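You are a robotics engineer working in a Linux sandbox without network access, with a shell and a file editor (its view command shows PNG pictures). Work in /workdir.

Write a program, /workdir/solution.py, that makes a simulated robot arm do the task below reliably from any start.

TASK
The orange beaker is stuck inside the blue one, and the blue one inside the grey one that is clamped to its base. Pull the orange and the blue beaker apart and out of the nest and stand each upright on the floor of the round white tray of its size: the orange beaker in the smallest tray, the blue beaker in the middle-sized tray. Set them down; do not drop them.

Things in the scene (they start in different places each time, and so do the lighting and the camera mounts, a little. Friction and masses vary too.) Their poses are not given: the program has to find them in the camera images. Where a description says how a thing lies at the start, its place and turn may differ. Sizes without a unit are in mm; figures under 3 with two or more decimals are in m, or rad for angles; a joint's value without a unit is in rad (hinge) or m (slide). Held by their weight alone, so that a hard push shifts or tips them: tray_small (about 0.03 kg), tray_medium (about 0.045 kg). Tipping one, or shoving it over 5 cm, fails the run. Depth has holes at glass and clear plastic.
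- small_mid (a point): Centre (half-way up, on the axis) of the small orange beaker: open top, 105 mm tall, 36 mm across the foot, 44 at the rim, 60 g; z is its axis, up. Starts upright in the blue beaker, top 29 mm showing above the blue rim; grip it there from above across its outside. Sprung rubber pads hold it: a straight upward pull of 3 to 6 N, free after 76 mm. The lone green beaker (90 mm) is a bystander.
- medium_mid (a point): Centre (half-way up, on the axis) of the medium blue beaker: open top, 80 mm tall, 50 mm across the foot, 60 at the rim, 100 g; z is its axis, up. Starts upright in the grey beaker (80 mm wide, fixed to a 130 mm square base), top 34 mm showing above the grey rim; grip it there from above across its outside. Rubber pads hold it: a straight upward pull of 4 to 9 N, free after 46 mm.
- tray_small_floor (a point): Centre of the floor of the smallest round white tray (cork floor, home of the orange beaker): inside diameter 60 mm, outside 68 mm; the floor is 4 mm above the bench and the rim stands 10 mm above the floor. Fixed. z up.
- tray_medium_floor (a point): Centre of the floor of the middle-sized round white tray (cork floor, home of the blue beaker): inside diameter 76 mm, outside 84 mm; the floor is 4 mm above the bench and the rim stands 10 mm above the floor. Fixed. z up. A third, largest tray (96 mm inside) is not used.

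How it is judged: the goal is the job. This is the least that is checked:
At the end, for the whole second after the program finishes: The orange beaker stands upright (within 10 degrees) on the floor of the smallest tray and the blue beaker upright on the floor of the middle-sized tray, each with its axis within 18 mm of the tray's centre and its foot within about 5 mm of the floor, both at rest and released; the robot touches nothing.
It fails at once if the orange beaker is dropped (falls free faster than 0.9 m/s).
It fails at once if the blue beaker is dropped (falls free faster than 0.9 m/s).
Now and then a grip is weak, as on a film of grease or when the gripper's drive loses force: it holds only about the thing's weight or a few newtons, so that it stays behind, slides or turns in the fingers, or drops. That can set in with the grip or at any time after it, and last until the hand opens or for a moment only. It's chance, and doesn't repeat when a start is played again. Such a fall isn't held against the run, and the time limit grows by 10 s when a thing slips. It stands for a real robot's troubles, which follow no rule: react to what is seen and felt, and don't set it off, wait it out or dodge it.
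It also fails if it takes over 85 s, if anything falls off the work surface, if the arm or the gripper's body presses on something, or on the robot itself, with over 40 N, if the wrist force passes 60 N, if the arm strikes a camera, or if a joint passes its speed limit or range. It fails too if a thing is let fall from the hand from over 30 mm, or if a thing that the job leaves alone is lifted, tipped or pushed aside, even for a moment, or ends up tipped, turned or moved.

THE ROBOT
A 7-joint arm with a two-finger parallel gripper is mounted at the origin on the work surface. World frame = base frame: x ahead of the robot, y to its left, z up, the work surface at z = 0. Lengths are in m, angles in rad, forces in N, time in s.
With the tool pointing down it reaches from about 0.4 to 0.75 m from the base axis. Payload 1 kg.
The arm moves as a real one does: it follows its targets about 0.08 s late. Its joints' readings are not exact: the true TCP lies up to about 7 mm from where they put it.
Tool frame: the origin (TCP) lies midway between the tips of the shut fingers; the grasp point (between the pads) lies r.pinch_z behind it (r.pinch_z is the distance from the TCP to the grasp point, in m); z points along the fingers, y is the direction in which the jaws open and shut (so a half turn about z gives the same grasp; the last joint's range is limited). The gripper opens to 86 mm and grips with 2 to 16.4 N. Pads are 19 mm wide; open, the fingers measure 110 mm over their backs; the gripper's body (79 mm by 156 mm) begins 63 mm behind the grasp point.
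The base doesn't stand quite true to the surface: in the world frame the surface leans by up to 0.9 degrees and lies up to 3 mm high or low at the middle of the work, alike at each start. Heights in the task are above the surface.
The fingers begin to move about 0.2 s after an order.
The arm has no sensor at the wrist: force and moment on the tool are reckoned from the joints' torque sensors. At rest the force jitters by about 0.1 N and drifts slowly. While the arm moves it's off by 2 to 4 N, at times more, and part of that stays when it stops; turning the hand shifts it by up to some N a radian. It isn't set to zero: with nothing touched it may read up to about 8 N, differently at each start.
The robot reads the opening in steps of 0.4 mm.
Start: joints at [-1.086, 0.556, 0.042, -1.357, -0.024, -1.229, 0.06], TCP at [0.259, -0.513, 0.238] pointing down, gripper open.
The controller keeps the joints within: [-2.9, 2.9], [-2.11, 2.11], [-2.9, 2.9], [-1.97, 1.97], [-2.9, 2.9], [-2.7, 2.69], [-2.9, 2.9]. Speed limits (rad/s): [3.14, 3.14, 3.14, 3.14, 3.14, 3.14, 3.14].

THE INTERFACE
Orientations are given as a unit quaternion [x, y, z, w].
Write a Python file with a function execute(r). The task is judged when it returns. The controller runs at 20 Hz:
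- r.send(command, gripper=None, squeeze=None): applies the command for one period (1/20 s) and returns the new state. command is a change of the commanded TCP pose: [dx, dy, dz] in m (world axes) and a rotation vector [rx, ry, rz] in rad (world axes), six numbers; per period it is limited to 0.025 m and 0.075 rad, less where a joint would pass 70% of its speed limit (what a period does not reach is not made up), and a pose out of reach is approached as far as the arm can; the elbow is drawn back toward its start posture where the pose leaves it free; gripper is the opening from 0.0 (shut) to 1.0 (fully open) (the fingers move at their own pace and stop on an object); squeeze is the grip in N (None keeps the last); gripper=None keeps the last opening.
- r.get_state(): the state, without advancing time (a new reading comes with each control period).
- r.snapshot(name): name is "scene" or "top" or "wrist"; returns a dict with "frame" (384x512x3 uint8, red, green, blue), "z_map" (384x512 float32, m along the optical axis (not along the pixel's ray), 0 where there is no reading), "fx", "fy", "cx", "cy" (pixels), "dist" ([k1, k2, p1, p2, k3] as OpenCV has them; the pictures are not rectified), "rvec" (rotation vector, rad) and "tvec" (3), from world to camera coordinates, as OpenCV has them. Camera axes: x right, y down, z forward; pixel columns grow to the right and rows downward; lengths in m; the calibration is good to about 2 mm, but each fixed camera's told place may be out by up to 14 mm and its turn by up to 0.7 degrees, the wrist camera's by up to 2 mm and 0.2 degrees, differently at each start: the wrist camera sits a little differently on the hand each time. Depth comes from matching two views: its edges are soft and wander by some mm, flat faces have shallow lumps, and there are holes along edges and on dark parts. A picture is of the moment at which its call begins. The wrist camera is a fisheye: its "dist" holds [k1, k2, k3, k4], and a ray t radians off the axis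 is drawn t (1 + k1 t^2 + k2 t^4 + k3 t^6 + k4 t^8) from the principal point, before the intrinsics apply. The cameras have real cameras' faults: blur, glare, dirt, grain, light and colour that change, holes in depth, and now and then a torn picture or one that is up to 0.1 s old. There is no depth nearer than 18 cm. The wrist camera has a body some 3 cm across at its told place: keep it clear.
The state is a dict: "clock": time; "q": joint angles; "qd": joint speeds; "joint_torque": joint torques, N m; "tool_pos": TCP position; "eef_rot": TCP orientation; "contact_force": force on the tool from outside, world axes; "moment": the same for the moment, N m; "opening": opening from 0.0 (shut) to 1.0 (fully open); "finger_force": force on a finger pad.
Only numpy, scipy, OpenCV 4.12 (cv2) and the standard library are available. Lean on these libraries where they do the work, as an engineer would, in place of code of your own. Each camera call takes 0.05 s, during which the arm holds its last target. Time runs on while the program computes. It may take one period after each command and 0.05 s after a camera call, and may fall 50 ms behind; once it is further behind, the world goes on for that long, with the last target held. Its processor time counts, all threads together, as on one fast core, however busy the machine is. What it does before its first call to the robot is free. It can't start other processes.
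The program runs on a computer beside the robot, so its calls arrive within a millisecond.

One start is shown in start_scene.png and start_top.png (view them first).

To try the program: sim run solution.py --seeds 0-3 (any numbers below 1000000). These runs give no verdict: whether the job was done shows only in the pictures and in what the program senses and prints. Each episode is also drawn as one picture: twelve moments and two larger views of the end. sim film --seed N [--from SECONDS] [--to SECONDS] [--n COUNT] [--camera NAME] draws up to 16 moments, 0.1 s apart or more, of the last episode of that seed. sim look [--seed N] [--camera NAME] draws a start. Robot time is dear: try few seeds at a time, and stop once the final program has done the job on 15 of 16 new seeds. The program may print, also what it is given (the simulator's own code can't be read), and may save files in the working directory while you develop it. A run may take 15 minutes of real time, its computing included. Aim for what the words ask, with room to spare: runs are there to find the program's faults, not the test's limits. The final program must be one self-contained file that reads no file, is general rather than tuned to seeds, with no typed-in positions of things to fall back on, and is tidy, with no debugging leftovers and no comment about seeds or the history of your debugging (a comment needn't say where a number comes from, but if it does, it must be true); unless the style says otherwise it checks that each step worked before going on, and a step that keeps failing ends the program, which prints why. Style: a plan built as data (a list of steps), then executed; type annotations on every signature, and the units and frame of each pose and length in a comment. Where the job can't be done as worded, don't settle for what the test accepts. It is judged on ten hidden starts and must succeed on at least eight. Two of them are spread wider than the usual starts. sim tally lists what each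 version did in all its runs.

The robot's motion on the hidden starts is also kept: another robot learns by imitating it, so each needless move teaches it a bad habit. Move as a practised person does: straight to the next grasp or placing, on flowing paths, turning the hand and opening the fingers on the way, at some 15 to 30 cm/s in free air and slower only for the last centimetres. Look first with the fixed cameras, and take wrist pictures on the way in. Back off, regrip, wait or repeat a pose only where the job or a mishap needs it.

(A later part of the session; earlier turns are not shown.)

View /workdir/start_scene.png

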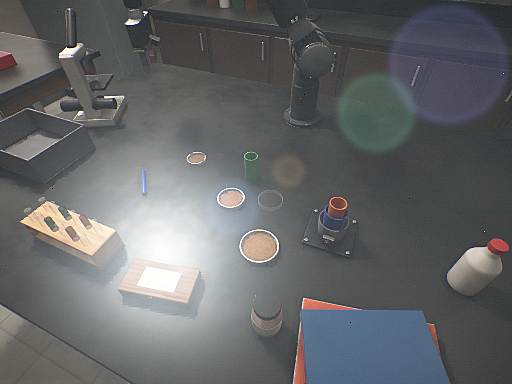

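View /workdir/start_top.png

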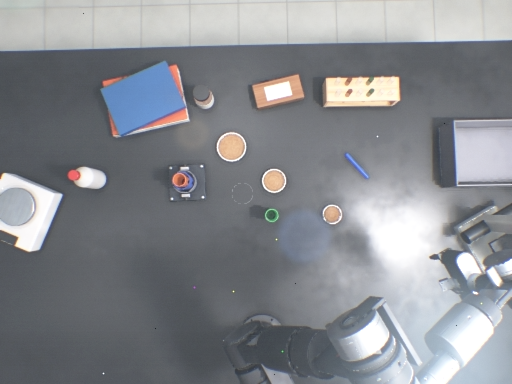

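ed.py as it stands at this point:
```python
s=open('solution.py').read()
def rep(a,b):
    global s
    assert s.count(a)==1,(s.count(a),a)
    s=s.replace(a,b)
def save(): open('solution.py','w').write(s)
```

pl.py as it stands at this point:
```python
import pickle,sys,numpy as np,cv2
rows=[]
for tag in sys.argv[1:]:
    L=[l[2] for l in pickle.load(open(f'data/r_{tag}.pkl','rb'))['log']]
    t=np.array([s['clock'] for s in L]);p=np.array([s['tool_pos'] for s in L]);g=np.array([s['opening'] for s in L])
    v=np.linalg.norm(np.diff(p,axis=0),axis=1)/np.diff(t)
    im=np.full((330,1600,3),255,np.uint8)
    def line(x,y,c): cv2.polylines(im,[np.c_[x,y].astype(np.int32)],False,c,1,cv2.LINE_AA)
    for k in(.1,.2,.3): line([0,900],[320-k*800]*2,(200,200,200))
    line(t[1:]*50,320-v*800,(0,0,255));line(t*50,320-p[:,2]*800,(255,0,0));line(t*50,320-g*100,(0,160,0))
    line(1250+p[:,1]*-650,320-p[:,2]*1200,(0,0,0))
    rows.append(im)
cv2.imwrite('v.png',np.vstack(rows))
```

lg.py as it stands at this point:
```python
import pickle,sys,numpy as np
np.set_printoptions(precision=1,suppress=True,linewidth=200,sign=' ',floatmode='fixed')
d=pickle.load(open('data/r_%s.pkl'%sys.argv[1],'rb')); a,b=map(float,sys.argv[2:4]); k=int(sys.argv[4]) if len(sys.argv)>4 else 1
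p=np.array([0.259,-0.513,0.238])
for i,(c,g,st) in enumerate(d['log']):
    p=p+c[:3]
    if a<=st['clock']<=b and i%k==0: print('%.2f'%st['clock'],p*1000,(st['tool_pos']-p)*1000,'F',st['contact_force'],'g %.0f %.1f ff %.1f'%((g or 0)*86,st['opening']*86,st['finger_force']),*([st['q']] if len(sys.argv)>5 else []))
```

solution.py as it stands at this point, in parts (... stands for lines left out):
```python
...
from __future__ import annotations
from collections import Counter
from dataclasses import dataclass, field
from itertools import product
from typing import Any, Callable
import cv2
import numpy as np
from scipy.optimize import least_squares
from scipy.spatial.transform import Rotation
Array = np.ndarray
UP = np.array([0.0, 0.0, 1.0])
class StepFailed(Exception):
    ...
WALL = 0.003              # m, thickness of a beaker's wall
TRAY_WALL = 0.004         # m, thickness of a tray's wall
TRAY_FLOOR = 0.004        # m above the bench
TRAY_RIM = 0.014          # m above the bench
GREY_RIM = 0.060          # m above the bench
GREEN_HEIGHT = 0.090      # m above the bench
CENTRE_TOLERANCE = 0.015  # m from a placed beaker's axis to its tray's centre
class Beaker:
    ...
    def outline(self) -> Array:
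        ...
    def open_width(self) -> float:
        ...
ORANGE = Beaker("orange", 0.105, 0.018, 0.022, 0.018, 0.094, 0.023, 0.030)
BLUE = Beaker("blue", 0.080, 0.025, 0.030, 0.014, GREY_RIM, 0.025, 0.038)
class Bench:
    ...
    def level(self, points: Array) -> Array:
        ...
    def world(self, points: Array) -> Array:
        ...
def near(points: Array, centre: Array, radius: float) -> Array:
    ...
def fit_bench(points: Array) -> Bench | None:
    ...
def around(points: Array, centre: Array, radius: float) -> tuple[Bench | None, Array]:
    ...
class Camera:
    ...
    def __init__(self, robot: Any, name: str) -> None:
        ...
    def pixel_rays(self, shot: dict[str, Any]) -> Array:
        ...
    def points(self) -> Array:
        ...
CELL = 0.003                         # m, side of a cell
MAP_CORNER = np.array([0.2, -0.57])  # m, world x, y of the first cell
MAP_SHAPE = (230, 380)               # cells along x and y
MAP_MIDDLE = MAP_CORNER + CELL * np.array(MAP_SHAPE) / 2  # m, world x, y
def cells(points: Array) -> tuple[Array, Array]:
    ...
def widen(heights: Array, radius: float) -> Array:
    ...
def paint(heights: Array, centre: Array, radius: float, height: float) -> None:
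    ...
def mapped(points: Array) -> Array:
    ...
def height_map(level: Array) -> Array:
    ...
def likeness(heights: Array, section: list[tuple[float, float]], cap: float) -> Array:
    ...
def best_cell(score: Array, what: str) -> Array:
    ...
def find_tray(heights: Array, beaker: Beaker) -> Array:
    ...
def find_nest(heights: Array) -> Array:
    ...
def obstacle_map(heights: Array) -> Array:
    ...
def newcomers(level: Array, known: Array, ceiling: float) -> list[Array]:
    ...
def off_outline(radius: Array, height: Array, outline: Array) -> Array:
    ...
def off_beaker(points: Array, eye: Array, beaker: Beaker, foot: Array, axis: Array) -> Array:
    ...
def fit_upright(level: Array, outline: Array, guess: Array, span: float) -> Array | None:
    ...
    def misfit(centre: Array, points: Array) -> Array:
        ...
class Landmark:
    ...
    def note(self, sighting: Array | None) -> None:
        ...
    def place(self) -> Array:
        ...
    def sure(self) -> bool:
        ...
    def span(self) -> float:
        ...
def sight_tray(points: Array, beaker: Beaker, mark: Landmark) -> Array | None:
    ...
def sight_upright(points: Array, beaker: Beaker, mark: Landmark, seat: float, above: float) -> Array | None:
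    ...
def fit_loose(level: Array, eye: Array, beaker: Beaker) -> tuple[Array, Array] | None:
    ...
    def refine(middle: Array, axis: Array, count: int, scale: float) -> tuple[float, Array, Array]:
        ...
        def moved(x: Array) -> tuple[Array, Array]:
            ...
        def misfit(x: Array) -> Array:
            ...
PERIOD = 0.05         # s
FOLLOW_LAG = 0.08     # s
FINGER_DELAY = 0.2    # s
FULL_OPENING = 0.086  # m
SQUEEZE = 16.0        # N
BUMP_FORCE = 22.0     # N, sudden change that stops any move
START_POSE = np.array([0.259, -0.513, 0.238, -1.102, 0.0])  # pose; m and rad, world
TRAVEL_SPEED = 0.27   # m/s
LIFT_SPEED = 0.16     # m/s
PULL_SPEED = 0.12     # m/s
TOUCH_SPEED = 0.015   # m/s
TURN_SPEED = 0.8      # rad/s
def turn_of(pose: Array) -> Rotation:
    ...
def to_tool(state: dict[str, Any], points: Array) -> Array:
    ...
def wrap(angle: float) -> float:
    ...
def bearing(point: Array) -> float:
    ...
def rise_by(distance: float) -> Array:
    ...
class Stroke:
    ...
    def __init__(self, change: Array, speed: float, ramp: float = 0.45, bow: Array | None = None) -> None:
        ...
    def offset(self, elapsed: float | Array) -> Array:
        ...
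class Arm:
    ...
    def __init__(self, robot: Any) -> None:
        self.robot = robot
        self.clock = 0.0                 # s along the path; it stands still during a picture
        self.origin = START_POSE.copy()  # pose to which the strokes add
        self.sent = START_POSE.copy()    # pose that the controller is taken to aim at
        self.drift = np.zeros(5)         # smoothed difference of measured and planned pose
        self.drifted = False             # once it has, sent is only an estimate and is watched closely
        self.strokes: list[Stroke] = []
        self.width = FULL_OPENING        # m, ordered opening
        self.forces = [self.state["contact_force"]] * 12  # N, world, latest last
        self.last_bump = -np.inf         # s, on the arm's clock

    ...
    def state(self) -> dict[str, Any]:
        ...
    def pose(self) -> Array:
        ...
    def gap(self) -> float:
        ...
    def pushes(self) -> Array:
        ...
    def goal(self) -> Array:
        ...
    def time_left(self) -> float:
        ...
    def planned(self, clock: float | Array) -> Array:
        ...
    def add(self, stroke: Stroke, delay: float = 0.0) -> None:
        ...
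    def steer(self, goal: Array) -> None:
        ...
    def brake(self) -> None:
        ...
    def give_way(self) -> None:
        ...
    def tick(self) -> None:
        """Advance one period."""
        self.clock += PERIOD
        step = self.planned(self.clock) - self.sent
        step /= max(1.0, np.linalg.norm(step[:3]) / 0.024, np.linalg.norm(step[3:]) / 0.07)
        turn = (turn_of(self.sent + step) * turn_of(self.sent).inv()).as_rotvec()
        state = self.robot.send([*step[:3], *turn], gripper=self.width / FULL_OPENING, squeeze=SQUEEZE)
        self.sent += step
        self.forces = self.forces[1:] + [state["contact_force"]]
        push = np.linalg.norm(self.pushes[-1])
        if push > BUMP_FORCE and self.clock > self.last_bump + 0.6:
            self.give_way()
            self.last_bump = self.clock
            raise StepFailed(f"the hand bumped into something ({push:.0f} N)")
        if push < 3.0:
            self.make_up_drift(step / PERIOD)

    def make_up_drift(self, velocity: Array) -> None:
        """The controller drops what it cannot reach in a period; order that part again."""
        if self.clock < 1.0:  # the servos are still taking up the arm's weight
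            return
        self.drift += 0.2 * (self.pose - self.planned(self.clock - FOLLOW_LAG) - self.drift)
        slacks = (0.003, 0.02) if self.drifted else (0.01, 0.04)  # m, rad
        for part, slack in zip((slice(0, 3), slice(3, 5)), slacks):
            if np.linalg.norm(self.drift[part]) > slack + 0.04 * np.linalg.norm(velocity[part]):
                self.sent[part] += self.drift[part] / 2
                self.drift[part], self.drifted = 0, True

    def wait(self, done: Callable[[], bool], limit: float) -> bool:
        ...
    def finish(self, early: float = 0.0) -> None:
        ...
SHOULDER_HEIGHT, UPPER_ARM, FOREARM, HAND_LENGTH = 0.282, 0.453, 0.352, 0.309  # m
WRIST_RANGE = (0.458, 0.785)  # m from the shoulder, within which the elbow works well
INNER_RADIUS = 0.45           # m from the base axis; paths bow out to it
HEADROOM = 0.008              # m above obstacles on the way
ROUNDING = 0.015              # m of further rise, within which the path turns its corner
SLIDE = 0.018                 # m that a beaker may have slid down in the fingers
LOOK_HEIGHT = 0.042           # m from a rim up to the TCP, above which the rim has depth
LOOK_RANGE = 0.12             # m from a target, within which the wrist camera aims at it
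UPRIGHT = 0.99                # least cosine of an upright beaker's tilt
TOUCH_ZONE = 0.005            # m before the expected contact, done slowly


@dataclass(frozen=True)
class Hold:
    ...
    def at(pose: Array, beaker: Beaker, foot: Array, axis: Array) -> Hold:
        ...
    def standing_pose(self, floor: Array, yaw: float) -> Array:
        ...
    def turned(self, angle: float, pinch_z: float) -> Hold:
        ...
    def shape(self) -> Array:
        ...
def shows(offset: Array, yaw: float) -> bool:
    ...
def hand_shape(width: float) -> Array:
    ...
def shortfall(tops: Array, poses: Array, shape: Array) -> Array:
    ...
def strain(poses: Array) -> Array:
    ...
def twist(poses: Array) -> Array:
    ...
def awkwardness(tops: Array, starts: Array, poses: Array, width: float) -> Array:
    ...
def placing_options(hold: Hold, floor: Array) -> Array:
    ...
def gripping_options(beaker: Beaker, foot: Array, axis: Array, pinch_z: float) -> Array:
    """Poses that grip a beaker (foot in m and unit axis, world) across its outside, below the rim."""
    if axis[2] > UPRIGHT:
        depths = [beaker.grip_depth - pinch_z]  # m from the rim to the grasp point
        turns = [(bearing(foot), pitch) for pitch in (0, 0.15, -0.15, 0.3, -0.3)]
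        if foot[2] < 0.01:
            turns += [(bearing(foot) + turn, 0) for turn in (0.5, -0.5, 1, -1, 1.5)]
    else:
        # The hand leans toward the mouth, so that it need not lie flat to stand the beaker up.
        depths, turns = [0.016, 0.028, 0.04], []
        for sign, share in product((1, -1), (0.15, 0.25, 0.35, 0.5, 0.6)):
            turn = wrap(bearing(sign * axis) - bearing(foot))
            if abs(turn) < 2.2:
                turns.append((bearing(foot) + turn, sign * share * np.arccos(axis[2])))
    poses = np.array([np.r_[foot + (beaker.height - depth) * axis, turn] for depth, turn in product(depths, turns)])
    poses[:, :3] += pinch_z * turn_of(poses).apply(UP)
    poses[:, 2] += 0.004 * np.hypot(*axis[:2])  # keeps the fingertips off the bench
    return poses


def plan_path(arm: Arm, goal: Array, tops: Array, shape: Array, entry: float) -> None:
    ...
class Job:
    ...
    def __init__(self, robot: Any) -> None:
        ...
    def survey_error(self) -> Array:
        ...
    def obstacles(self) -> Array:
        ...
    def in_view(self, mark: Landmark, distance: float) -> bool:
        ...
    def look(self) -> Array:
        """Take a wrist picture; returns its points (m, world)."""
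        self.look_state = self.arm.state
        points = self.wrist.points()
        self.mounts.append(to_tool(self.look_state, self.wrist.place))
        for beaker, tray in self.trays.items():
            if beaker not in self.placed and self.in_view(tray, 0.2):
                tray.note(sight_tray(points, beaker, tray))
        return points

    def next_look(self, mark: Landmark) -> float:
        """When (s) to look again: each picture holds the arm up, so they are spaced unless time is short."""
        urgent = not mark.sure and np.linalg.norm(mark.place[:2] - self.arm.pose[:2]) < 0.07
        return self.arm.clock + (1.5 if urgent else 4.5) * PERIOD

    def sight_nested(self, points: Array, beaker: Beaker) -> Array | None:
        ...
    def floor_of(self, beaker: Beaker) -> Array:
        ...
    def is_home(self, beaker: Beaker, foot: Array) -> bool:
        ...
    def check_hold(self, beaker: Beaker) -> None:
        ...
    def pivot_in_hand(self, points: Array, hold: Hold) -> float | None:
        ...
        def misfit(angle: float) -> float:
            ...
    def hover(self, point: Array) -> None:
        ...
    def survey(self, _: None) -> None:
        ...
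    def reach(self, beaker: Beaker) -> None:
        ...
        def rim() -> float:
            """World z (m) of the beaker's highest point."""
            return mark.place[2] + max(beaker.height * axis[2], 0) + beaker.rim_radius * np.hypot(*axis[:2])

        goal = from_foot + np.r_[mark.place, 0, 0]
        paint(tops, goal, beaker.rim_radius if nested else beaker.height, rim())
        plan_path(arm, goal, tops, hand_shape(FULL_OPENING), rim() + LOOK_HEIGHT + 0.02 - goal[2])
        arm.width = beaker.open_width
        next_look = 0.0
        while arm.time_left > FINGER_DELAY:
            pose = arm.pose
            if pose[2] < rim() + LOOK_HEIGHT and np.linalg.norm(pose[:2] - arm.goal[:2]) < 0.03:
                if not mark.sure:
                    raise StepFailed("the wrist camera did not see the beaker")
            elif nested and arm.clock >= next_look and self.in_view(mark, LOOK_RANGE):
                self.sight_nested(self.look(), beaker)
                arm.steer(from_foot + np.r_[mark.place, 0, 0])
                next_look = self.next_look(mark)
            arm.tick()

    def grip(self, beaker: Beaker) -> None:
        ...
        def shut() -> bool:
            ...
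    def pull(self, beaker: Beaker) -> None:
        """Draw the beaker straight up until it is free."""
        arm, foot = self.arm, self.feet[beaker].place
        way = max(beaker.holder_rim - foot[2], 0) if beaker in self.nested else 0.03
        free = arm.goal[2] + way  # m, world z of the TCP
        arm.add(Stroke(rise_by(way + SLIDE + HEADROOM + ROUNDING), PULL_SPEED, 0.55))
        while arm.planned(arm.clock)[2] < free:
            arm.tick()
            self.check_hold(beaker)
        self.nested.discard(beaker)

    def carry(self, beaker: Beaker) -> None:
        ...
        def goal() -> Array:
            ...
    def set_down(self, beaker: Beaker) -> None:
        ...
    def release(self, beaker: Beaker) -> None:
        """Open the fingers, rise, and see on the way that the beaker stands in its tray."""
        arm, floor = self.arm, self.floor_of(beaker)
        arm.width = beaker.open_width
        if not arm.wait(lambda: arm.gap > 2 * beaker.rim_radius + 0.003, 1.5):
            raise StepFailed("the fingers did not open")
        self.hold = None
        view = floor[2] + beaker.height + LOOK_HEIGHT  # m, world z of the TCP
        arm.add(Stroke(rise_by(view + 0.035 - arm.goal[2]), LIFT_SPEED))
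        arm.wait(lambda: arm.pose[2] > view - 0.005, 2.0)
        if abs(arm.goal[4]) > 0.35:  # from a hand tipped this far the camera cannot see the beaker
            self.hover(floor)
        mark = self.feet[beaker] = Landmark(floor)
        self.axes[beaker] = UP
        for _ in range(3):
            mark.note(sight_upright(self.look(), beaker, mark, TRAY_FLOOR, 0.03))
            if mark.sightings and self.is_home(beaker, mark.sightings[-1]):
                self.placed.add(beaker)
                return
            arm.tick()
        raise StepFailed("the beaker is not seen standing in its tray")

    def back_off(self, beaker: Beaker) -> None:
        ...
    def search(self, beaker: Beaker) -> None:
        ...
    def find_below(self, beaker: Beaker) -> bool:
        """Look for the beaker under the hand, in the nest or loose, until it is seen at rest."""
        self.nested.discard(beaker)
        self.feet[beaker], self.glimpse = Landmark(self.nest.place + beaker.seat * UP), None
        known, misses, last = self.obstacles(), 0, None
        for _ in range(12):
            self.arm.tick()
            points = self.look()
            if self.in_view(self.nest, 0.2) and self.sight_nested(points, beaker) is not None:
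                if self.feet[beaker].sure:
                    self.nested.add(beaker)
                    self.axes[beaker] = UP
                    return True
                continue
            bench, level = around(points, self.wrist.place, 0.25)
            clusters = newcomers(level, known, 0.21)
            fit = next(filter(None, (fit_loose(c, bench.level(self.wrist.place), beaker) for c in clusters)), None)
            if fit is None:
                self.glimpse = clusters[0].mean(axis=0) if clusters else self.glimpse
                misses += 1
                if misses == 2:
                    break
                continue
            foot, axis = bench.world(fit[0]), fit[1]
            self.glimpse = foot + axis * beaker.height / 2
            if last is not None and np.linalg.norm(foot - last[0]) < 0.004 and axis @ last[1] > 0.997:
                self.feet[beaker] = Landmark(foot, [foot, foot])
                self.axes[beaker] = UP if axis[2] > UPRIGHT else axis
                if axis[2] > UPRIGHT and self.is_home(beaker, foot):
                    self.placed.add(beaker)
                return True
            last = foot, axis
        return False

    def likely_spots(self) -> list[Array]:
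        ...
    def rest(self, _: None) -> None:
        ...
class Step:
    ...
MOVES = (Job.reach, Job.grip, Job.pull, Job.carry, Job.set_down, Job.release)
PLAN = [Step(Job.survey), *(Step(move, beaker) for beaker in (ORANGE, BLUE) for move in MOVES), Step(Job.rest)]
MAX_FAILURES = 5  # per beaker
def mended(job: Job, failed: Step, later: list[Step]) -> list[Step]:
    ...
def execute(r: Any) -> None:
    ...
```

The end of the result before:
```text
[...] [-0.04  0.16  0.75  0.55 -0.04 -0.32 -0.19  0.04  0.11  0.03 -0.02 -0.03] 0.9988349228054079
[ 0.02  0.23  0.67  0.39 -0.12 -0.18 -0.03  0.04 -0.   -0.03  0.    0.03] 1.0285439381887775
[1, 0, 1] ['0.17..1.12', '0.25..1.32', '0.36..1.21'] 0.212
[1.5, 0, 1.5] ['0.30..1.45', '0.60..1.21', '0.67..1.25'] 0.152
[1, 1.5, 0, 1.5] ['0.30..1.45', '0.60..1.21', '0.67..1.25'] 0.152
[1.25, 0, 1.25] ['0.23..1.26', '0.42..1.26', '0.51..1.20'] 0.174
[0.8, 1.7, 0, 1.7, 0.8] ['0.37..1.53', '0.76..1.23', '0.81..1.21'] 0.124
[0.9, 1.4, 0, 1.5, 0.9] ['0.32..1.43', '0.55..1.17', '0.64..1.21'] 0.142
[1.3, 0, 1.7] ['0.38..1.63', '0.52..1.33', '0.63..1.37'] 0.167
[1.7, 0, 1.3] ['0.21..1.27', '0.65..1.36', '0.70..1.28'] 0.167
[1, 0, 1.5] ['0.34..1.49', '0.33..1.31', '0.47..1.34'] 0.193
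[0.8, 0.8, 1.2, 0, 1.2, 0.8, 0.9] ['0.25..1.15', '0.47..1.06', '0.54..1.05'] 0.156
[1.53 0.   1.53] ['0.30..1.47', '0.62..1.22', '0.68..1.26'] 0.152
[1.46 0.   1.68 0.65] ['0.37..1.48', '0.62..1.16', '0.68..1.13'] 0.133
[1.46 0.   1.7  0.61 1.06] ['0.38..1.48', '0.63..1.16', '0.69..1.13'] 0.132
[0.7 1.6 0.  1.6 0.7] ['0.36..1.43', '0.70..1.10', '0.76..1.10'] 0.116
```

```bash
cd /workdir; cat > e10.py <<'E'
import ed
from ed import rep,save
rep('''        self.clock += PERIOD
''','''        self.clock += PERIOD * (self.paces.pop(0) if self.paces else 1.0)
''')
rep('''        self.strokes: list[Stroke] = []
''','''        self.strokes: list[Stroke] = []
        self.paces: list[float] = []     # periods of the path to play in each of the next periods
''')
rep('''    def make_up_drift(''','''    def lead_into_picture(self) -> None:
        """A camera call holds the target for a period; pace the path around it so that the arm flows on."""
        while self.paces:
            self.tick()
        self.paces = [0.7, 1.6, 1.6, 0.7]
        self.tick()
        self.tick()

    def make_up_drift(''')
rep('''        """Take a wrist picture; returns its points (m, world)."""
''','''        """Take a wrist picture on the move; returns its points (m, world)."""
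        self.arm.lead_into_picture()
''')
rep("(1.5 if urgent else 4.5) * PERIOD","(0.0 if urgent else 0.15)")
rep("LOOK_RANGE = 0.12 ","LOOK_RANGE = 0.15 ")
rep("arm.pose[2] > view - 0.005, 2.0)","arm.pose[2] > view - 0.02, 2.0)")
rep('''                return
            arm.tick()
        raise StepFailed("the beaker is not seen''','''                return
        raise StepFailed("the beaker is not seen''')
rep('''            self.arm.tick()
            points = self.look()
''','''            points = self.look()
''')
save()
E
python3 e10.py; cat solution.py harness.py trace.py > dev.py; sim run dev.py --seeds 3,22,25 | tee o.txt; python3 pl.py $(grep -o 'saved [0-9_]*' o.txt | cut -d' ' -f2); (cat solution.py harness.py trace.py injB.py; echo "WHICH=(1,3);DIST=.10") > devB.py; sim run devB.py --seeds 13,26
```

View /workdir/v.png

```text
seed 3: ran (17.86 s, 0.06 s of it while the program computed)
  peaks (forces smoothed over 0.04 s; joint_speed as a share of its limit): {'wrist_N': 11.8, 'joint_speed': 0.28}
  printed:
       pivot 6.35 0.0   pivot 6.58 0.0   pivot 6.81 0.0   touch 7.58 [0.3827 0.2478 0.0853 0.5829 0.0002] [ 3.8 10.8] vs goal -0.4
       home? orange 8.59 [-0.2431  0.8546  0.0019] sightings 3 at [0.3829 0.2486 0.0036] nest [0.6092 0.1526 0.    ] 3
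       pivot 13.42 0.1   pivot 13.7 0.1   touch 14.61 [ 0.4891 -0.2972  0.0563 -0.5617  0.0936] [3.6 4.1] vs goal 0.7
       home? blue 15.63 [1.1584 0.8227 0.3107] sightings 3 at [ 0.4897 -0.2972  0.0005] nest [0.6091 0.1526 0.    ] 6
    16.6 s: both beakers were seen standing in their trays.
    saved 26577_952 cpu [0.204 0.068 0.048 0.038 0.038 0.034] pics 15
seed 22: ran (16.27 s, 0.07 s of it while the program computed)
  peaks (forces smoothed over 0.04 s; joint_speed as a share of its limit): {'wrist_N': 9.29, 'joint_speed': 0.4}
  printed:
       pivot 5.7 0.0   pivot 5.93 0.0   touch 7.0 [ 0.5028 -0.1663  0.0814 -0.3266 -0.0013] [3.5 7.8] vs goal -0.4
       home? orange 7.96 [0.9483 0.2025 0.028 ] sightings 3 at [ 0.502  -0.1658 -0.0006] nest [ 0.7056 -0.1077  0.    ] 3
       pivot 11.69 0.04   pivot 11.97 0.05   pivot 12.25 0.03   touch 13.01 [0.6913 0.1153 0.0551 0.1669 0.0433] [2.8 2.5] vs goal -0.1
       home? blue 14.03 [0.9302 1.0066 0.0192] sightings 4 at [ 0.6906  0.1154 -0.0007] nest [ 0.7057 -0.1077  0.    ] 6
    15.0 s: both beakers were seen standing in their trays.
    saved 26572_953 cpu [0.204 0.043 0.04  0.038 0.035 0.027] pics 15
seed 25: ran (17.12 s, 0.07 s of it while the program computed)
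  peaks (forces smoothed over 0.04 s; joint_speed as a share of its limit): {'wrist_N': 9.36, 'joint_speed': 0.19}
  printed:
       pivot 5.1 0.0   pivot 5.38 0.0   pivot 5.66 0.0   touch 6.63 [0.3883 0.1461 0.0858 0.3875 0.1517] [0.8 5.8] vs goal 0.0
       home? orange 7.59 [0.8154 3.3596 0.1292] sightings 4 at [0.3902 0.1471 0.0026] nest [ 0.4592 -0.2865  0.    ] 3
       pivot 12.62 0.02   pivot 12.9 0.02   touch 13.91 [0.5706 0.0227 0.0548 0.0356 0.0147] [3.5 4.9] vs goal -0.5
       home? blue 14.88 [ 4.9645  0.9694 -0.0397] sightings 5 at [0.5696 0.0231 0.0006] nest [ 0.4571 -0.287   0.    ] 6
    15.8 s: both beakers were seen standing in their trays.
    saved 26579_955 cpu [0.257 0.053 0.044 0.043 0.041 0.041] pics 15
seed 3 drawn, picture: /workdir/pics/film_40_3.png
seed 22 drawn, picture: /workdir/pics/film_40_22.png
seed 25 drawn, picture: /workdir/pics/film_40_25.png
3 run
seed 13: ran (38.18 s, 0.72 s of it while the program computed)
  peaks (forces smoothed over 0.04 s; joint_speed as a share of its limit): {'wrist_N': 16.71, 'joint_speed': 0.69}
  printed:
       pivot 6.65 None7.0 s: carry (orange) failed: the beaker slipped out of the fingers
       loose 685 [0.687  0.2685 0.0356] (array([0.64  , 0.2424, 0.0182]), array([0.8363, 0.5474, 0.0306]))
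       loose 666 [0.6734 0.2892 0.0354] (array([0.6267, 0.2611, 0.0181]), array([0.8075, 0.589 , 0.0333]))
       loose 654 [0.6644 0.3013 0.0357] (array([0.618 , 0.2726, 0.0185]), array([0.7944, 0.6066, 0.0316]))
       loose 660 [0.6688 0.295  0.0356] (array([0.6221, 0.2666, 0.0185]), array([0.8005, 0.5985, 0.0323]))
       loose 649 [0.6675 0.2973 0.035 ] None
       loose 660 [0.6673 0.2972 0.0349] (array([0.6203, 0.2686, 0.0179]), array([0.8004, 0.5985, 0.0326]))
       pivot 10.87 None   pivot 11.15 None   pivot 11.43 None   pivot 11.71 None drift@12.1 drift@12.3 drift@12.5   pivot 12.79 None   pivot 13.07 None   pivot 13.35 None   pivot 13.63 None drift@14.0   touch 14.39 [ 0.6905  0.1755  0.0645  1.7335 -1.3247] [3.1 4.4] vs goal 1.4
     drift@17.1 drift@17.4 drift@18.0   home? orange 18.61 [-0.7616 -4.2416 -1.0571] sightings 11 at [0.6905 0.1739 0.0035] nest [0.3876 0.2948 0.    ] 3
     drift@20.524.1 s: carry (blue) failed: the beaker slipped out of the fingers
       loose 724 [0.5745 0.0816 0.0484] (array([0.5338, 0.0861, 0.0248]), array([0.9982, 0.0388, 0.0454]))
       loose 723 [0.574  0.0815 0.0484] (array([0.5335, 0.0866, 0.0246]), array([0.9983, 0.0305, 0.0499]))
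     drift@25.2 drift@27.6   pivot 27.86 None   pivot 28.14 None   pivot 28.42 None   pivot 28.7 None drift@28.9   pivot 28.98 None   pivot 29.26 None   pivot 29.54 None   pivot 29.82 None   pivot 30.1 None drift@30.2   touch 30.76 [ 0.5371 -0.1418  0.0654 -2.349  -1.3166] [3.  4.4] vs goal -0.4
     drift@31.6 drift@32.0 drift@34.0 drift@34.3 drift@34.7   home? blue 35.38 [-4.7633 -4.1206 -2.6708] sightings 7 at [ 0.5443 -0.1325  0.0053] nest [0.3874 0.2958 0.    ] 5
    36.8 s: both beakers were seen standing in their trays.
    saved 26674_4952 cpu [0.196 0.172 0.157 0.132 0.112 0.105] pics 35
seed 26: ran (39.53 s, 0.53 s of it while the program computed)
  peaks (forces smoothed over 0.04 s; joint_speed as a share of its limit): {'wrist_N': 9.77, 'joint_speed': 0.44}
  printed:
    6.5 s: carry (orange) failed: the beaker slipped out of the fingers
       loose 448 [ 0.4144 -0.0902  0.0355] (array([ 0.4136, -0.0352,  0.0178]), array([-0.0738, -0.9967,  0.0337]))
       loose 433 [ 0.4136 -0.0884  0.0356] None
       loose 459 [ 0.4139 -0.089   0.0348] (array([ 0.413 , -0.0349,  0.0175]), array([-0.0831, -0.996 ,  0.0332]))
       pivot 12.5 None   pivot 12.78 None   pivot 13.06 None   pivot 13.34 0.0   pivot 13.62 None   touch 14.08 [ 0.5254 -0.3106  0.0914 -1.4607 -0.7639] [6.1 8.8] vs goal 10.3
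    18.1 s: release (orange) failed: the beaker is not seen standing in its tray
       loose 693 [ 0.501  -0.3758  0.0426] (array([ 0.5135, -0.3246,  0.033 ]), array([-0.2477, -0.9619, -0.1154]))
       loose 688 [ 0.5007 -0.3757  0.0427] (array([ 0.5138, -0.3243,  0.0332]), array([-0.2511, -0.9608, -0.1175]))
       pivot 23.85 None   pivot 24.13 None   pivot 24.41 None   pivot 24.69 None   touch 25.5 [ 0.5239 -0.308   0.0714 -1.724  -0.8488] [2.9 5.1] vs goal 0.4
       home? orange 28.97 [3.0647 8.3363 0.0546] sightings 10 at [ 0.5241 -0.3025  0.0011] nest [0.4102 0.181  0.    ] 3
       pivot 34.39 0.02   pivot 34.67 -0.03   touch 35.63 [ 0.6941 -0.1471  0.0571 -0.225  -0.0111] [2.2 4.4] vs goal 0.8
       home? blue 36.59 [ 3.268  -0.4815  0.4265] sightings 3 at [ 0.6932 -0.1463  0.0006] nest [0.4106 0.1817 0.    ] 6
    38.2 s: both beakers were seen standing in their trays.
    saved 26685_4953 cpu [0.276 0.184 0.165 0.122 0.102 0.085] pics 29
seed 13 drawn, picture: /workdir/pics/film_42_13.png
seed 26 drawn, picture: /workdir/pics/film_42_26.png
2 run
```

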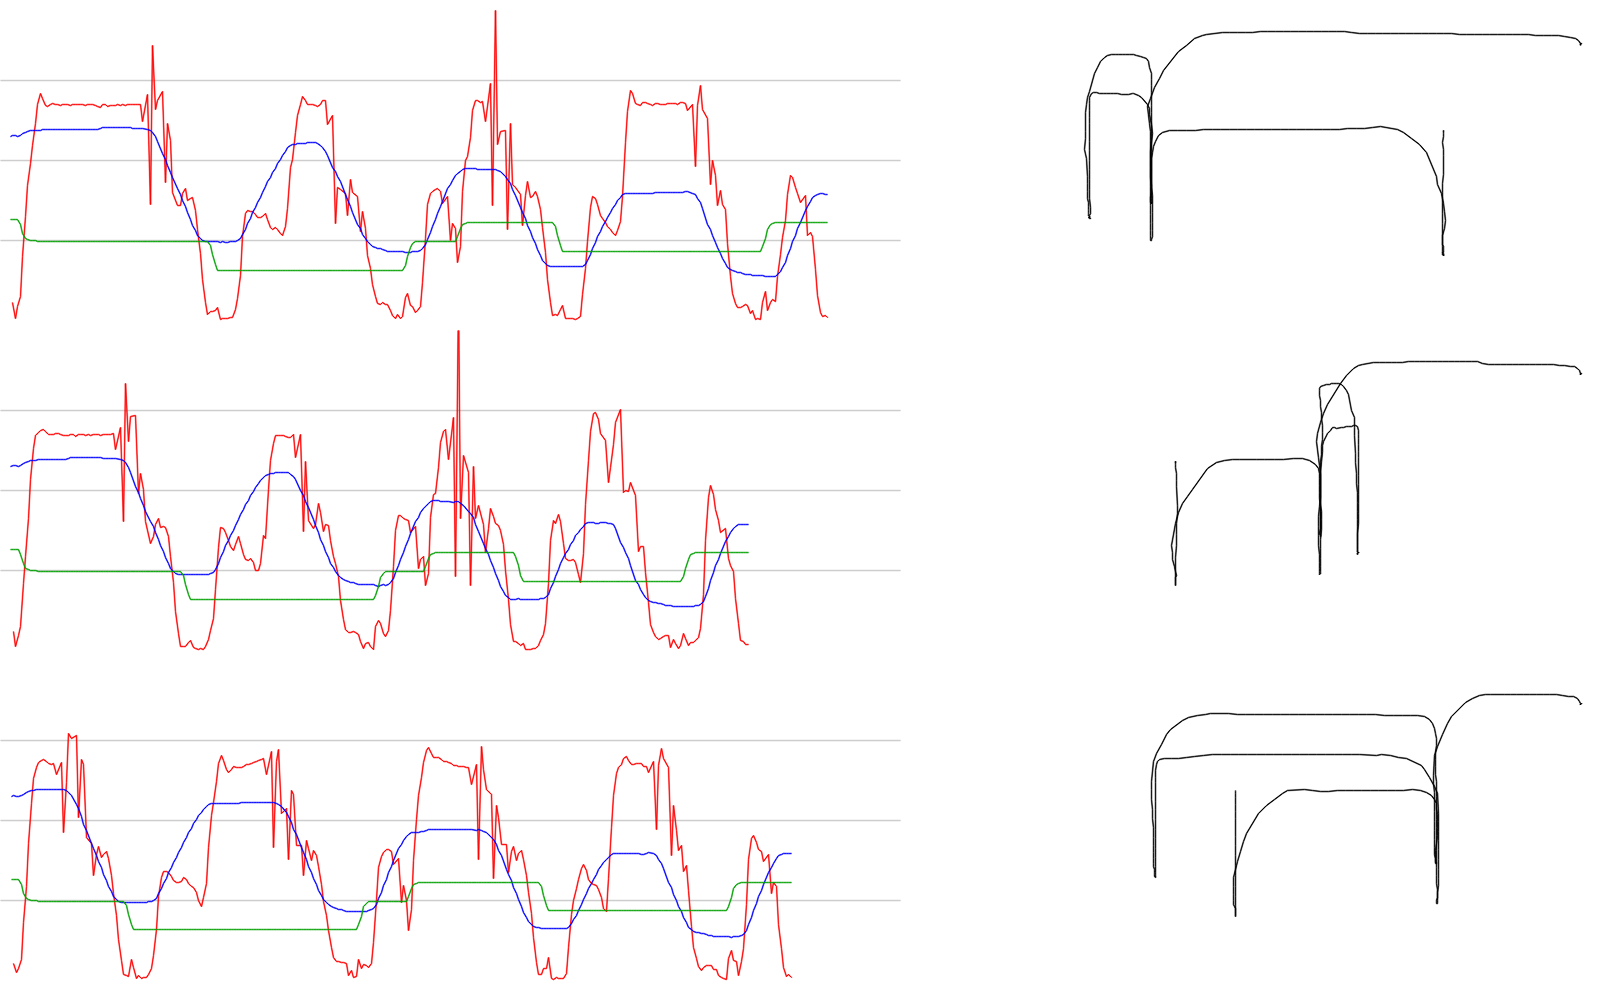

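```bash
cd /workdir; sim film --seed 26 --from 10 --to 16 --n 16; python3 lg.py 26685_4953 9.6 15.2 2 q
```

```text
picture: /workdir/pics/part_2_26.png
9.68 [ 415.7 -111.0  163.3] [ 2.7 -2.0 11.0] F [ 0.7  0.2  0.5] g 68 67.8 ff 0.0 [-0.5  0.7 -0.1 -1.5  0.5 -1.4  0.6]
9.78 [ 413.0 -112.4  147.3] [ 2.6 -2.1 10.7] F [-0.3  0.7  1.0] g 68 67.8 ff 0.0 [-0.5  0.7 -0.1 -1.6  0.5 -1.4  0.6]
9.88 [ 410.5 -113.7  131.3] [ 2.4 -2.4 10.6] F [ 0.9  0.0  1.6] g 68 67.8 ff 0.0 [-0.5  0.7 -0.1 -1.6  0.6 -1.4  0.6]
9.98 [ 408.5 -114.7  115.3] [ 1.6 -3.2 10.3] F [ 1.4 -0.4  0.7] g 68 67.8 ff 0.0 [-0.6  0.7 -0.1 -1.6  0.6 -1.3  0.6]
10.08 [ 407.3 -115.4   99.3] [ 0.8 -3.8 10.1] F [ 0.5 -0.0  1.0] g 68 67.8 ff 0.0 [-0.6  0.8 -0.1 -1.7  0.7 -1.3  0.6]
10.18 [ 406.7 -115.6   83.3] [ 0.3 -4.2 10.0] F [ 0.8  0.3  1.6] g 68 67.8 ff 0.0 [-0.6  0.8 -0.1 -1.7  0.7 -1.3  0.6]
10.28 [ 406.6 -115.7   67.3] [ 0.3 -4.3 10.0] F [ 0.9 -0.3  1.2] g 68 67.8 ff 0.0 [-0.6  0.8 -0.0 -1.7  0.7 -1.2  0.5]
10.38 [ 406.6 -115.7   51.3] [ 0.9 -3.6 10.1] F [-0.7  0.5  2.1] g 68 67.8 ff 0.0 [-0.7  0.8 -0.0 -1.7  0.7 -1.2  0.5]
10.48 [ 406.6 -115.7   36.2] [ 0.9 -2.1  9.5] F [ 1.4  0.5  0.1] g 68 67.8 ff 0.0 [-0.7  0.9 -0.0 -1.7  0.7 -1.2  0.5]
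10.58 [ 406.6 -115.7   24.8] [ 0.3 -1.2  6.6] F [ 2.0  0.7  0.1] g 68 67.8 ff 0.0 [-0.7  0.9 -0.0 -1.7  0.7 -1.2  0.5]
10.68 [ 406.6 -115.7   18.7] [ 0.3 -0.6  3.1] F [ 0.6  1.1  0.7] g 0 67.8 ff 0.0 [-0.7  0.9  0.0 -1.7  0.7 -1.1  0.5]
10.78 [ 406.6 -115.7   17.0] [ 1.1 -0.0  0.9] F [ 0.7  0.9  0.2] g 0 67.8 ff 0.0 [-0.7  0.9  0.0 -1.7  0.7 -1.1  0.5]
10.88 [ 406.6 -115.7   17.0] [ 1.1 -0.1  0.4] F [ 0.8  0.4  1.0] g 0 63.9 ff 0.0 [-0.7  0.9  0.0 -1.7  0.7 -1.1  0.5]
10.98 [ 406.6 -115.7   17.0] [ 0.4  0.2 -0.4] F [ 0.3  1.2  0.5] g 0 48.1 ff 0.0 [-0.7  0.9  0.0 -1.7  0.7 -1.1  0.5]
11.08 [ 406.6 -115.7   17.0] [ 0.1  0.4 -0.5] F [ 0.9  0.6  3.6] g 0 43.8 ff 15.8 [-0.7  0.9  0.0 -1.7  0.7 -1.1  0.5]
11.18 [ 406.8 -115.3   16.8] [-0.0  0.1 -0.4] F [ 1.1 -0.1  6.7] g 0 43.8 ff 15.8 [-0.7  0.9  0.0 -1.7  0.7 -1.1  0.5]
11.28 [ 406.8 -115.3   18.9] [-0.1  0.2 -2.5] F [ 1.3  0.4  2.5] g 0 43.8 ff 15.8 [-0.7  0.9  0.0 -1.7  0.7 -1.1  0.5]
11.38 [ 406.8 -115.3   24.1] [-0.9  0.4 -5.8] F [ 0.8  0.9 -1.9] g 0 43.8 ff 15.7 [-0.7  0.9  0.0 -1.7  0.7 -1.1  0.5]
11.48 [ 406.8 -115.3   32.5] [-0.2 -0.4 -7.2] F [ 0.7  0.3 -2.3] g 0 43.8 ff 15.7 [-0.7  0.9  0.0 -1.7  0.7 -1.1  0.5]
11.58 [ 406.8 -115.3   43.5] [ 0.1 -0.2 -7.8] F [ 0.7  0.1 -0.3] g 0 43.8 ff 15.7 [-0.7  0.9  0.1 -1.7  0.7 -1.1  0.5]
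11.68 [ 406.8 -115.3   55.6] [ 0.3 -0.3 -7.6] F [-0.1  0.5 -0.5] g 0 43.8 ff 15.7 [-0.7  0.8  0.1 -1.7  0.6 -1.1  0.5]
11.78 [ 406.8 -115.3   69.4] [ 0.3 -0.3 -8.6] F [ 1.2 -0.2 -1.7] g 0 43.8 ff 15.7 [-0.7  0.8  0.1 -1.7  0.6 -1.2  0.6]
11.88 [ 406.8 -115.3   86.2] [ -0.0  -0.1 -10.6] F [ 1.4 -0.0 -0.5] g 0 43.8 ff 15.7 [-0.7  0.8  0.1 -1.7  0.6 -1.2  0.6]
11.98 [ 406.9 -115.6  104.8] [ -1.2   0.9 -11.6] F [ 1.1  0.0 -0.4] g 0 43.8 ff 15.7 [-0.7  0.8  0.1 -1.7  0.6 -1.2  0.6]
12.08 [ 407.9 -117.4  121.9] [ -3.9   2.8 -10.6] F [ 1.1  1.1 -1.0] g 0 43.8 ff 15.7 [-0.7  0.7  0.1 -1.7  0.6 -1.2  0.6]
12.18 [ 410.2 -121.9  134.5] [-4.8  4.1 -7.4] F [ 1.1  0.7 -0.1] g 0 43.8 ff 15.7 [-0.7  0.7  0.1 -1.7  0.6 -1.3  0.7]
12.28 [ 414.1 -129.3  141.2] [-5.3  7.7 -2.9] F [ 1.6  0.7 -0.3] g 0 43.8 ff 15.7 [-0.7  0.7  0.0 -1.7  0.6 -1.3  0.7]
12.38 [ 419.1 -138.9  143.1] [-6.9  9.1  0.4] F [ 0.3  1.4 -1.1] g 0 43.8 ff 15.7 [-0.7  0.6  0.0 -1.7  0.5 -1.3  0.7]
12.48 [ 424.6 -149.4  143.2] [-7.3 10.2  1.2] F [ 0.4  0.1 -1.2] g 0 43.8 ff 15.8 [-0.6  0.6  0.0 -1.7  0.5 -1.2  0.8]
12.58 [ 430.0 -159.9  143.2] [-7.6 10.9  0.9] F [ 0.6 -0.8  0.9] g 0 43.8 ff 15.8 [-0.6  0.6  0.0 -1.7  0.4 -1.2  0.8]
12.68 [ 435.5 -170.4  143.2] [-7.9 11.1  0.5] F [ 0.5  0.5  0.5] g 0 43.8 ff 15.8 [-0.5  0.6 -0.0 -1.7  0.4 -1.1  0.8]
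12.78 [ 441.0 -180.9  143.2] [-8.1 11.3  0.2] F [-0.4 -0.2  0.1] g 0 43.8 ff 15.8 [-0.5  0.6 -0.0 -1.7  0.3 -1.1  0.9]
12.88 [ 445.6 -189.8  143.2] [-7.6 10.1 -0.1] F [-0.1 -2.2 -1.0] g 0 43.8 ff 15.8 [-0.5  0.6 -0.0 -1.7  0.3 -1.1  0.9]
13.03 [ 454.7 -206.4  143.1] [-7.8 14.4  0.4] F [ 2.4  3.2  0.8] g 0 43.8 ff 15.8 [-0.4  0.6 -0.1 -1.7  0.2 -1.0  1.0]
13.13 [ 461.4 -213.6  142.5] [-9.2  8.5  1.6] F [ 0.8 -1.7  1.3] g 0 43.8 ff 15.8 [-0.3  0.6 -0.1 -1.7  0.2 -1.0  1.0]
13.23 [ 473.1 -221.1  141.1] [-11.1   9.3   5.7] F [ 0.2  2.4  0.2] g 0 43.8 ff 15.8 [-0.3  0.6 -0.1 -1.7  0.1 -0.9  1.1]
13.38 [ 483.7 -229.7  139.9] [-9.3  8.3  3.9] F [-0.6 -3.5  0.9] g 0 43.8 ff 15.7 [-0.2  0.6 -0.2 -1.7  0.0 -0.9  1.2]
13.48 [ 489.1 -238.2  139.7] [-5.2  9.8  3.1] F [ 0.9 -0.9 -0.9] g 0 43.8 ff 15.8 [-0.1  0.6 -0.2 -1.7 -0.0 -0.8  1.2]
13.63 [ 497.9 -255.2  139.7] [-4.7 13.7  2.3] F [ 2.1  4.2 -2.8] g 0 43.8 ff 15.8 [-0.1  0.7 -0.3 -1.7 -0.1 -0.7  1.3]
13.73 [ 502.5 -264.3  139.7] [-4.3  9.4  3.3] F [ 0.0 -0.7 -1.0] g 0 43.8 ff 15.8 [-0.0  0.7 -0.4 -1.7 -0.2 -0.7  1.4]
13.83 [ 508.7 -276.6  139.7] [-5.6 13.8  1.7] F [ 1.6  1.0 -1.6] g 0 43.8 ff 15.8 [ 0.0  0.7 -0.4 -1.7 -0.2 -0.6  1.4]
13.98 [ 514.9 -288.6  139.5] [-4.7  9.0  2.2] F [-0.1 -3.6  2.4] g 0 43.8 ff 15.8 [ 0.1  0.8 -0.5 -1.7 -0.3 -0.6  1.5]
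14.08 [ 518.9 -296.7  137.2] [-2.9  8.4  1.8] F [ 1.7 -2.6  0.9] g 0 43.8 ff 15.8 [ 0.2  0.9 -0.6 -1.7 -0.3 -0.5  1.6]
14.23 [ 523.8 -306.3  122.9] [-2.3  8.8  4.5] F [ 1.6  0.6 -4.4] g 0 43.8 ff 15.8 [ 0.2  0.9 -0.7 -1.7 -0.4 -0.4  1.6]
14.33 [ 524.9 -308.5  111.4] [ 0.2  4.9  7.8] F [ 2.6 -1.7  0.0] g 0 43.8 ff 15.8 [ 0.3  1.0 -0.7 -1.7 -0.4 -0.4  1.7]
14.43 [ 525.3 -309.1   98.6] [-0.6  4.3  5.7] F [ 0.2 -2.4  0.0] g 0 43.8 ff 15.8 [ 0.3  1.0 -0.7 -1.7 -0.4 -0.4  1.7]
14.53 [ 525.3 -309.2   89.8] [ 0.3  3.3  2.9] F [ 0.5 -1.3  1.1] g 0 43.8 ff 15.7 [ 0.3  1.1 -0.7 -1.7 -0.4 -0.3  1.7]
14.63 [ 525.3 -309.2   85.3] [ 0.1 -1.5  6.0] F [ 1.8 -3.8  9.0] g 0 43.8 ff 15.7 [ 0.3  1.1 -0.7 -1.7 -0.4 -0.3  1.7]
14.73 [ 525.4 -310.6   91.4] [-0.1 -1.1 -0.3] F [ 2.4 -4.2  6.2] g 68 43.8 ff 15.8 [ 0.3  1.1 -0.7 -1.7 -0.4 -0.3  1.7]
14.83 [ 525.4 -310.6   91.4] [ 0.4  0.1  0.1] F [ 1.8 -4.3  5.9] g 68 43.8 ff 15.7 [ 0.3  1.1 -0.7 -1.7 -0.4 -0.3  1.7]
14.93 [ 525.4 -310.6   91.5] [-2.1  0.3 -2.5] F [-0.2 -3.8 -0.9] g 68 55.3 ff 0.0 [ 0.3  1.1 -0.7 -1.7 -0.4 -0.3  1.7]
15.03 [ 525.4 -310.6   93.5] [ 0.1  1.0 -3.3] F [ 1.9 -3.0  0.7] g 68 66.4 ff 0.0 [ 0.3  1.1 -0.7 -1.7 -0.4 -0.3  1.7]
15.13 [ 525.4 -310.6  100.1] [-2.8  0.3 -9.0] F [-0.0 -3.4 -0.7] g 68 67.8 ff 0.0 [ 0.3  1.1 -0.7 -1.7 -0.4 -0.3  1.7]
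```

View /workdir/pics/part_2_26.png

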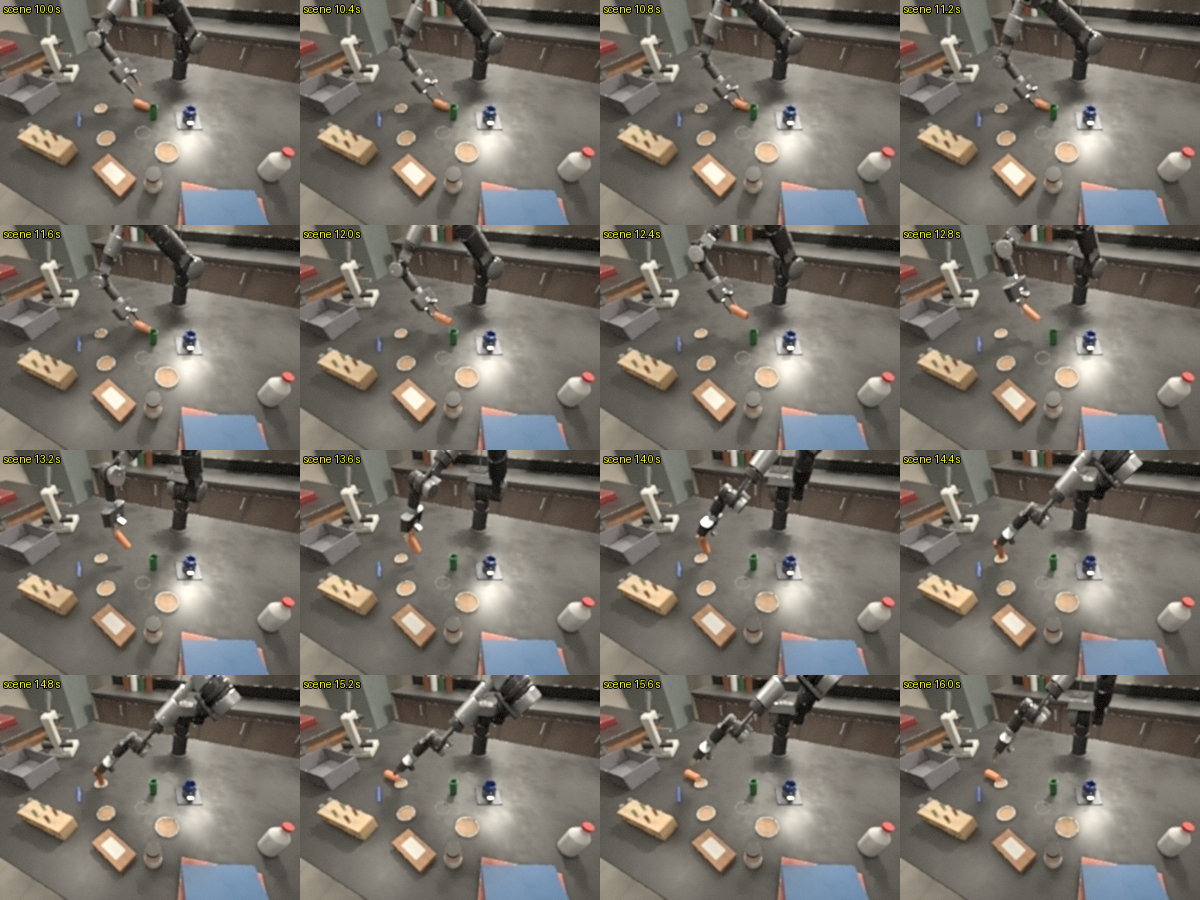

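```bash
cd /workdir; cat > e11.py <<'E'
import ed
from ed import rep,save
rep('''        # The hand leans toward the mouth, so that it need not lie flat to stand the beaker up.
        depths, turns = [0.016, 0.028, 0.04], []
''','''        # A beaker that lies flat droops unless it is gripped near its middle. The hand leans
        # toward the mouth, so that it need not lie flat itself to stand the beaker up.
        depths, turns = beaker.height * np.array((0.37, 0.46) if axis[2] < 0.4 else (0.2, 0.35)), []
''')
save()
E
python3 e11.py; (cat solution.py harness.py trace.py injB.py; echo "WHICH=(1,3);DIST=.10") > devB.py; sim run devB.py --seeds 26,27 | sed 's/   pivot [0-9.]* None//g'
```

```text
seed 26: ran (38.19 s, 0.54 s of it while the program computed)
  peaks (forces smoothed over 0.04 s; joint_speed as a share of its limit): {'wrist_N': 7.87, 'joint_speed': 0.7}
  printed:
    6.6 s: carry (orange) failed: the beaker slipped out of the fingers
       loose 410 [ 0.4101 -0.0906  0.0359] None
       loose 351 [ 0.4069 -0.0845  0.0342] None
       loose 497 [ 0.3992 -0.0885  0.0353] (array([ 0.4009, -0.0342,  0.0179]), array([-0.0871, -0.9958,  0.0268]))
       loose 505 [ 0.3997 -0.0881  0.035 ] (array([ 0.4015, -0.0336,  0.0181]), array([-0.0935, -0.9953,  0.0245]))
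       touch 15.11 [ 0.5261 -0.3093  0.0618 -1.7514 -0.7747] [2.2 3.9] vs goal 3.6
       home? orange 18.63 [3.6995 3.1603 0.1122] sightings 4 at [ 0.5239 -0.3045  0.0009] nest [0.4102 0.181  0.    ] 3
    24.7 s: carry (blue) failed: the beaker slipped out of the fingers
       loose 380 [0.5288 0.0141 0.0446] (array([0.557 , 0.0066, 0.0241]), array([-0.8441,  0.5328,  0.0595]))
       loose 597 [0.5287 0.0211 0.0471] (array([0.5571, 0.0068, 0.0245]), array([-0.8542,  0.5174,  0.0509]))
       touch 31.15 [ 0.6955 -0.1405  0.0534 -1.99    1.2991] [4.8 6.3] vs goal 6.9
       home? blue 35.62 [-0.8384 -0.3617  1.3146] sightings 3 at [ 0.6917 -0.1467 -0.0002] nest [0.4105 0.1814 0.    ] 6
    36.8 s: both beakers were seen standing in their trays.
    saved 26833_10156 cpu [0.301 0.16  0.154 0.138 0.133 0.126] pics 30
seed 27: ran (37.78 s, 0.38 s of it while the program computed)
  peaks (forces smoothed over 0.04 s; joint_speed as a share of its limit): {'wrist_N': 7.44, 'joint_speed': 0.51}
  printed:
    6.8 s: carry (orange) failed: the beaker slipped out of the fingers
       loose 737 [ 0.6658 -0.1082  0.0468] (array([ 0.6164, -0.0843,  0.0351]), array([ 0.9201, -0.3846, -0.0744]))
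       loose 750 [ 0.6657 -0.1083  0.0467] (array([ 0.6163, -0.0847,  0.0352]), array([ 0.9185, -0.3887, -0.0727]))
       touch 13.88 [ 0.5469 -0.1555  0.0696 -2.3892 -1.3988] [2.5 3.9] vs goal 4.1
       home? orange 18.7 [ 3.1565  0.264  -1.8216] sightings 10 at [ 0.5512 -0.1507  0.0014] nest [0.6137 0.1645 0.    ] 3
       pivot 23.12 0.0524.2 s: carry (blue) failed: the beaker slipped out of the fingers
       loose 708 [ 0.6776 -0.0142  0.0468] (array([ 0.6699, -0.0482,  0.025 ]), array([-0.025 ,  0.9984,  0.0507]))
       loose 701 [ 0.6765 -0.0141  0.0461] (array([ 0.669 , -0.0483,  0.0247]), array([-0.0297,  0.9984,  0.0473]))
       touch 31.46 [ 0.6823 -0.1015  0.0348 -1.6641  0.7653] [3.5 6. ] vs goal 0.8
       home? blue 35.33 [ 0.3009 -5.3823 -0.6755] sightings 17 at [ 0.6806 -0.1095 -0.0004] nest [0.6141 0.1648 0.    ] 6
    36.4 s: both beakers were seen standing in their trays.
    saved 26865_10154 cpu [0.25  0.173 0.155 0.121 0.095 0.059] pics 35
seed 26 drawn, picture: /workdir/pics/film_44_26.png
seed 27 drawn, picture: /workdir/pics/film_44_27.png
2 run
```

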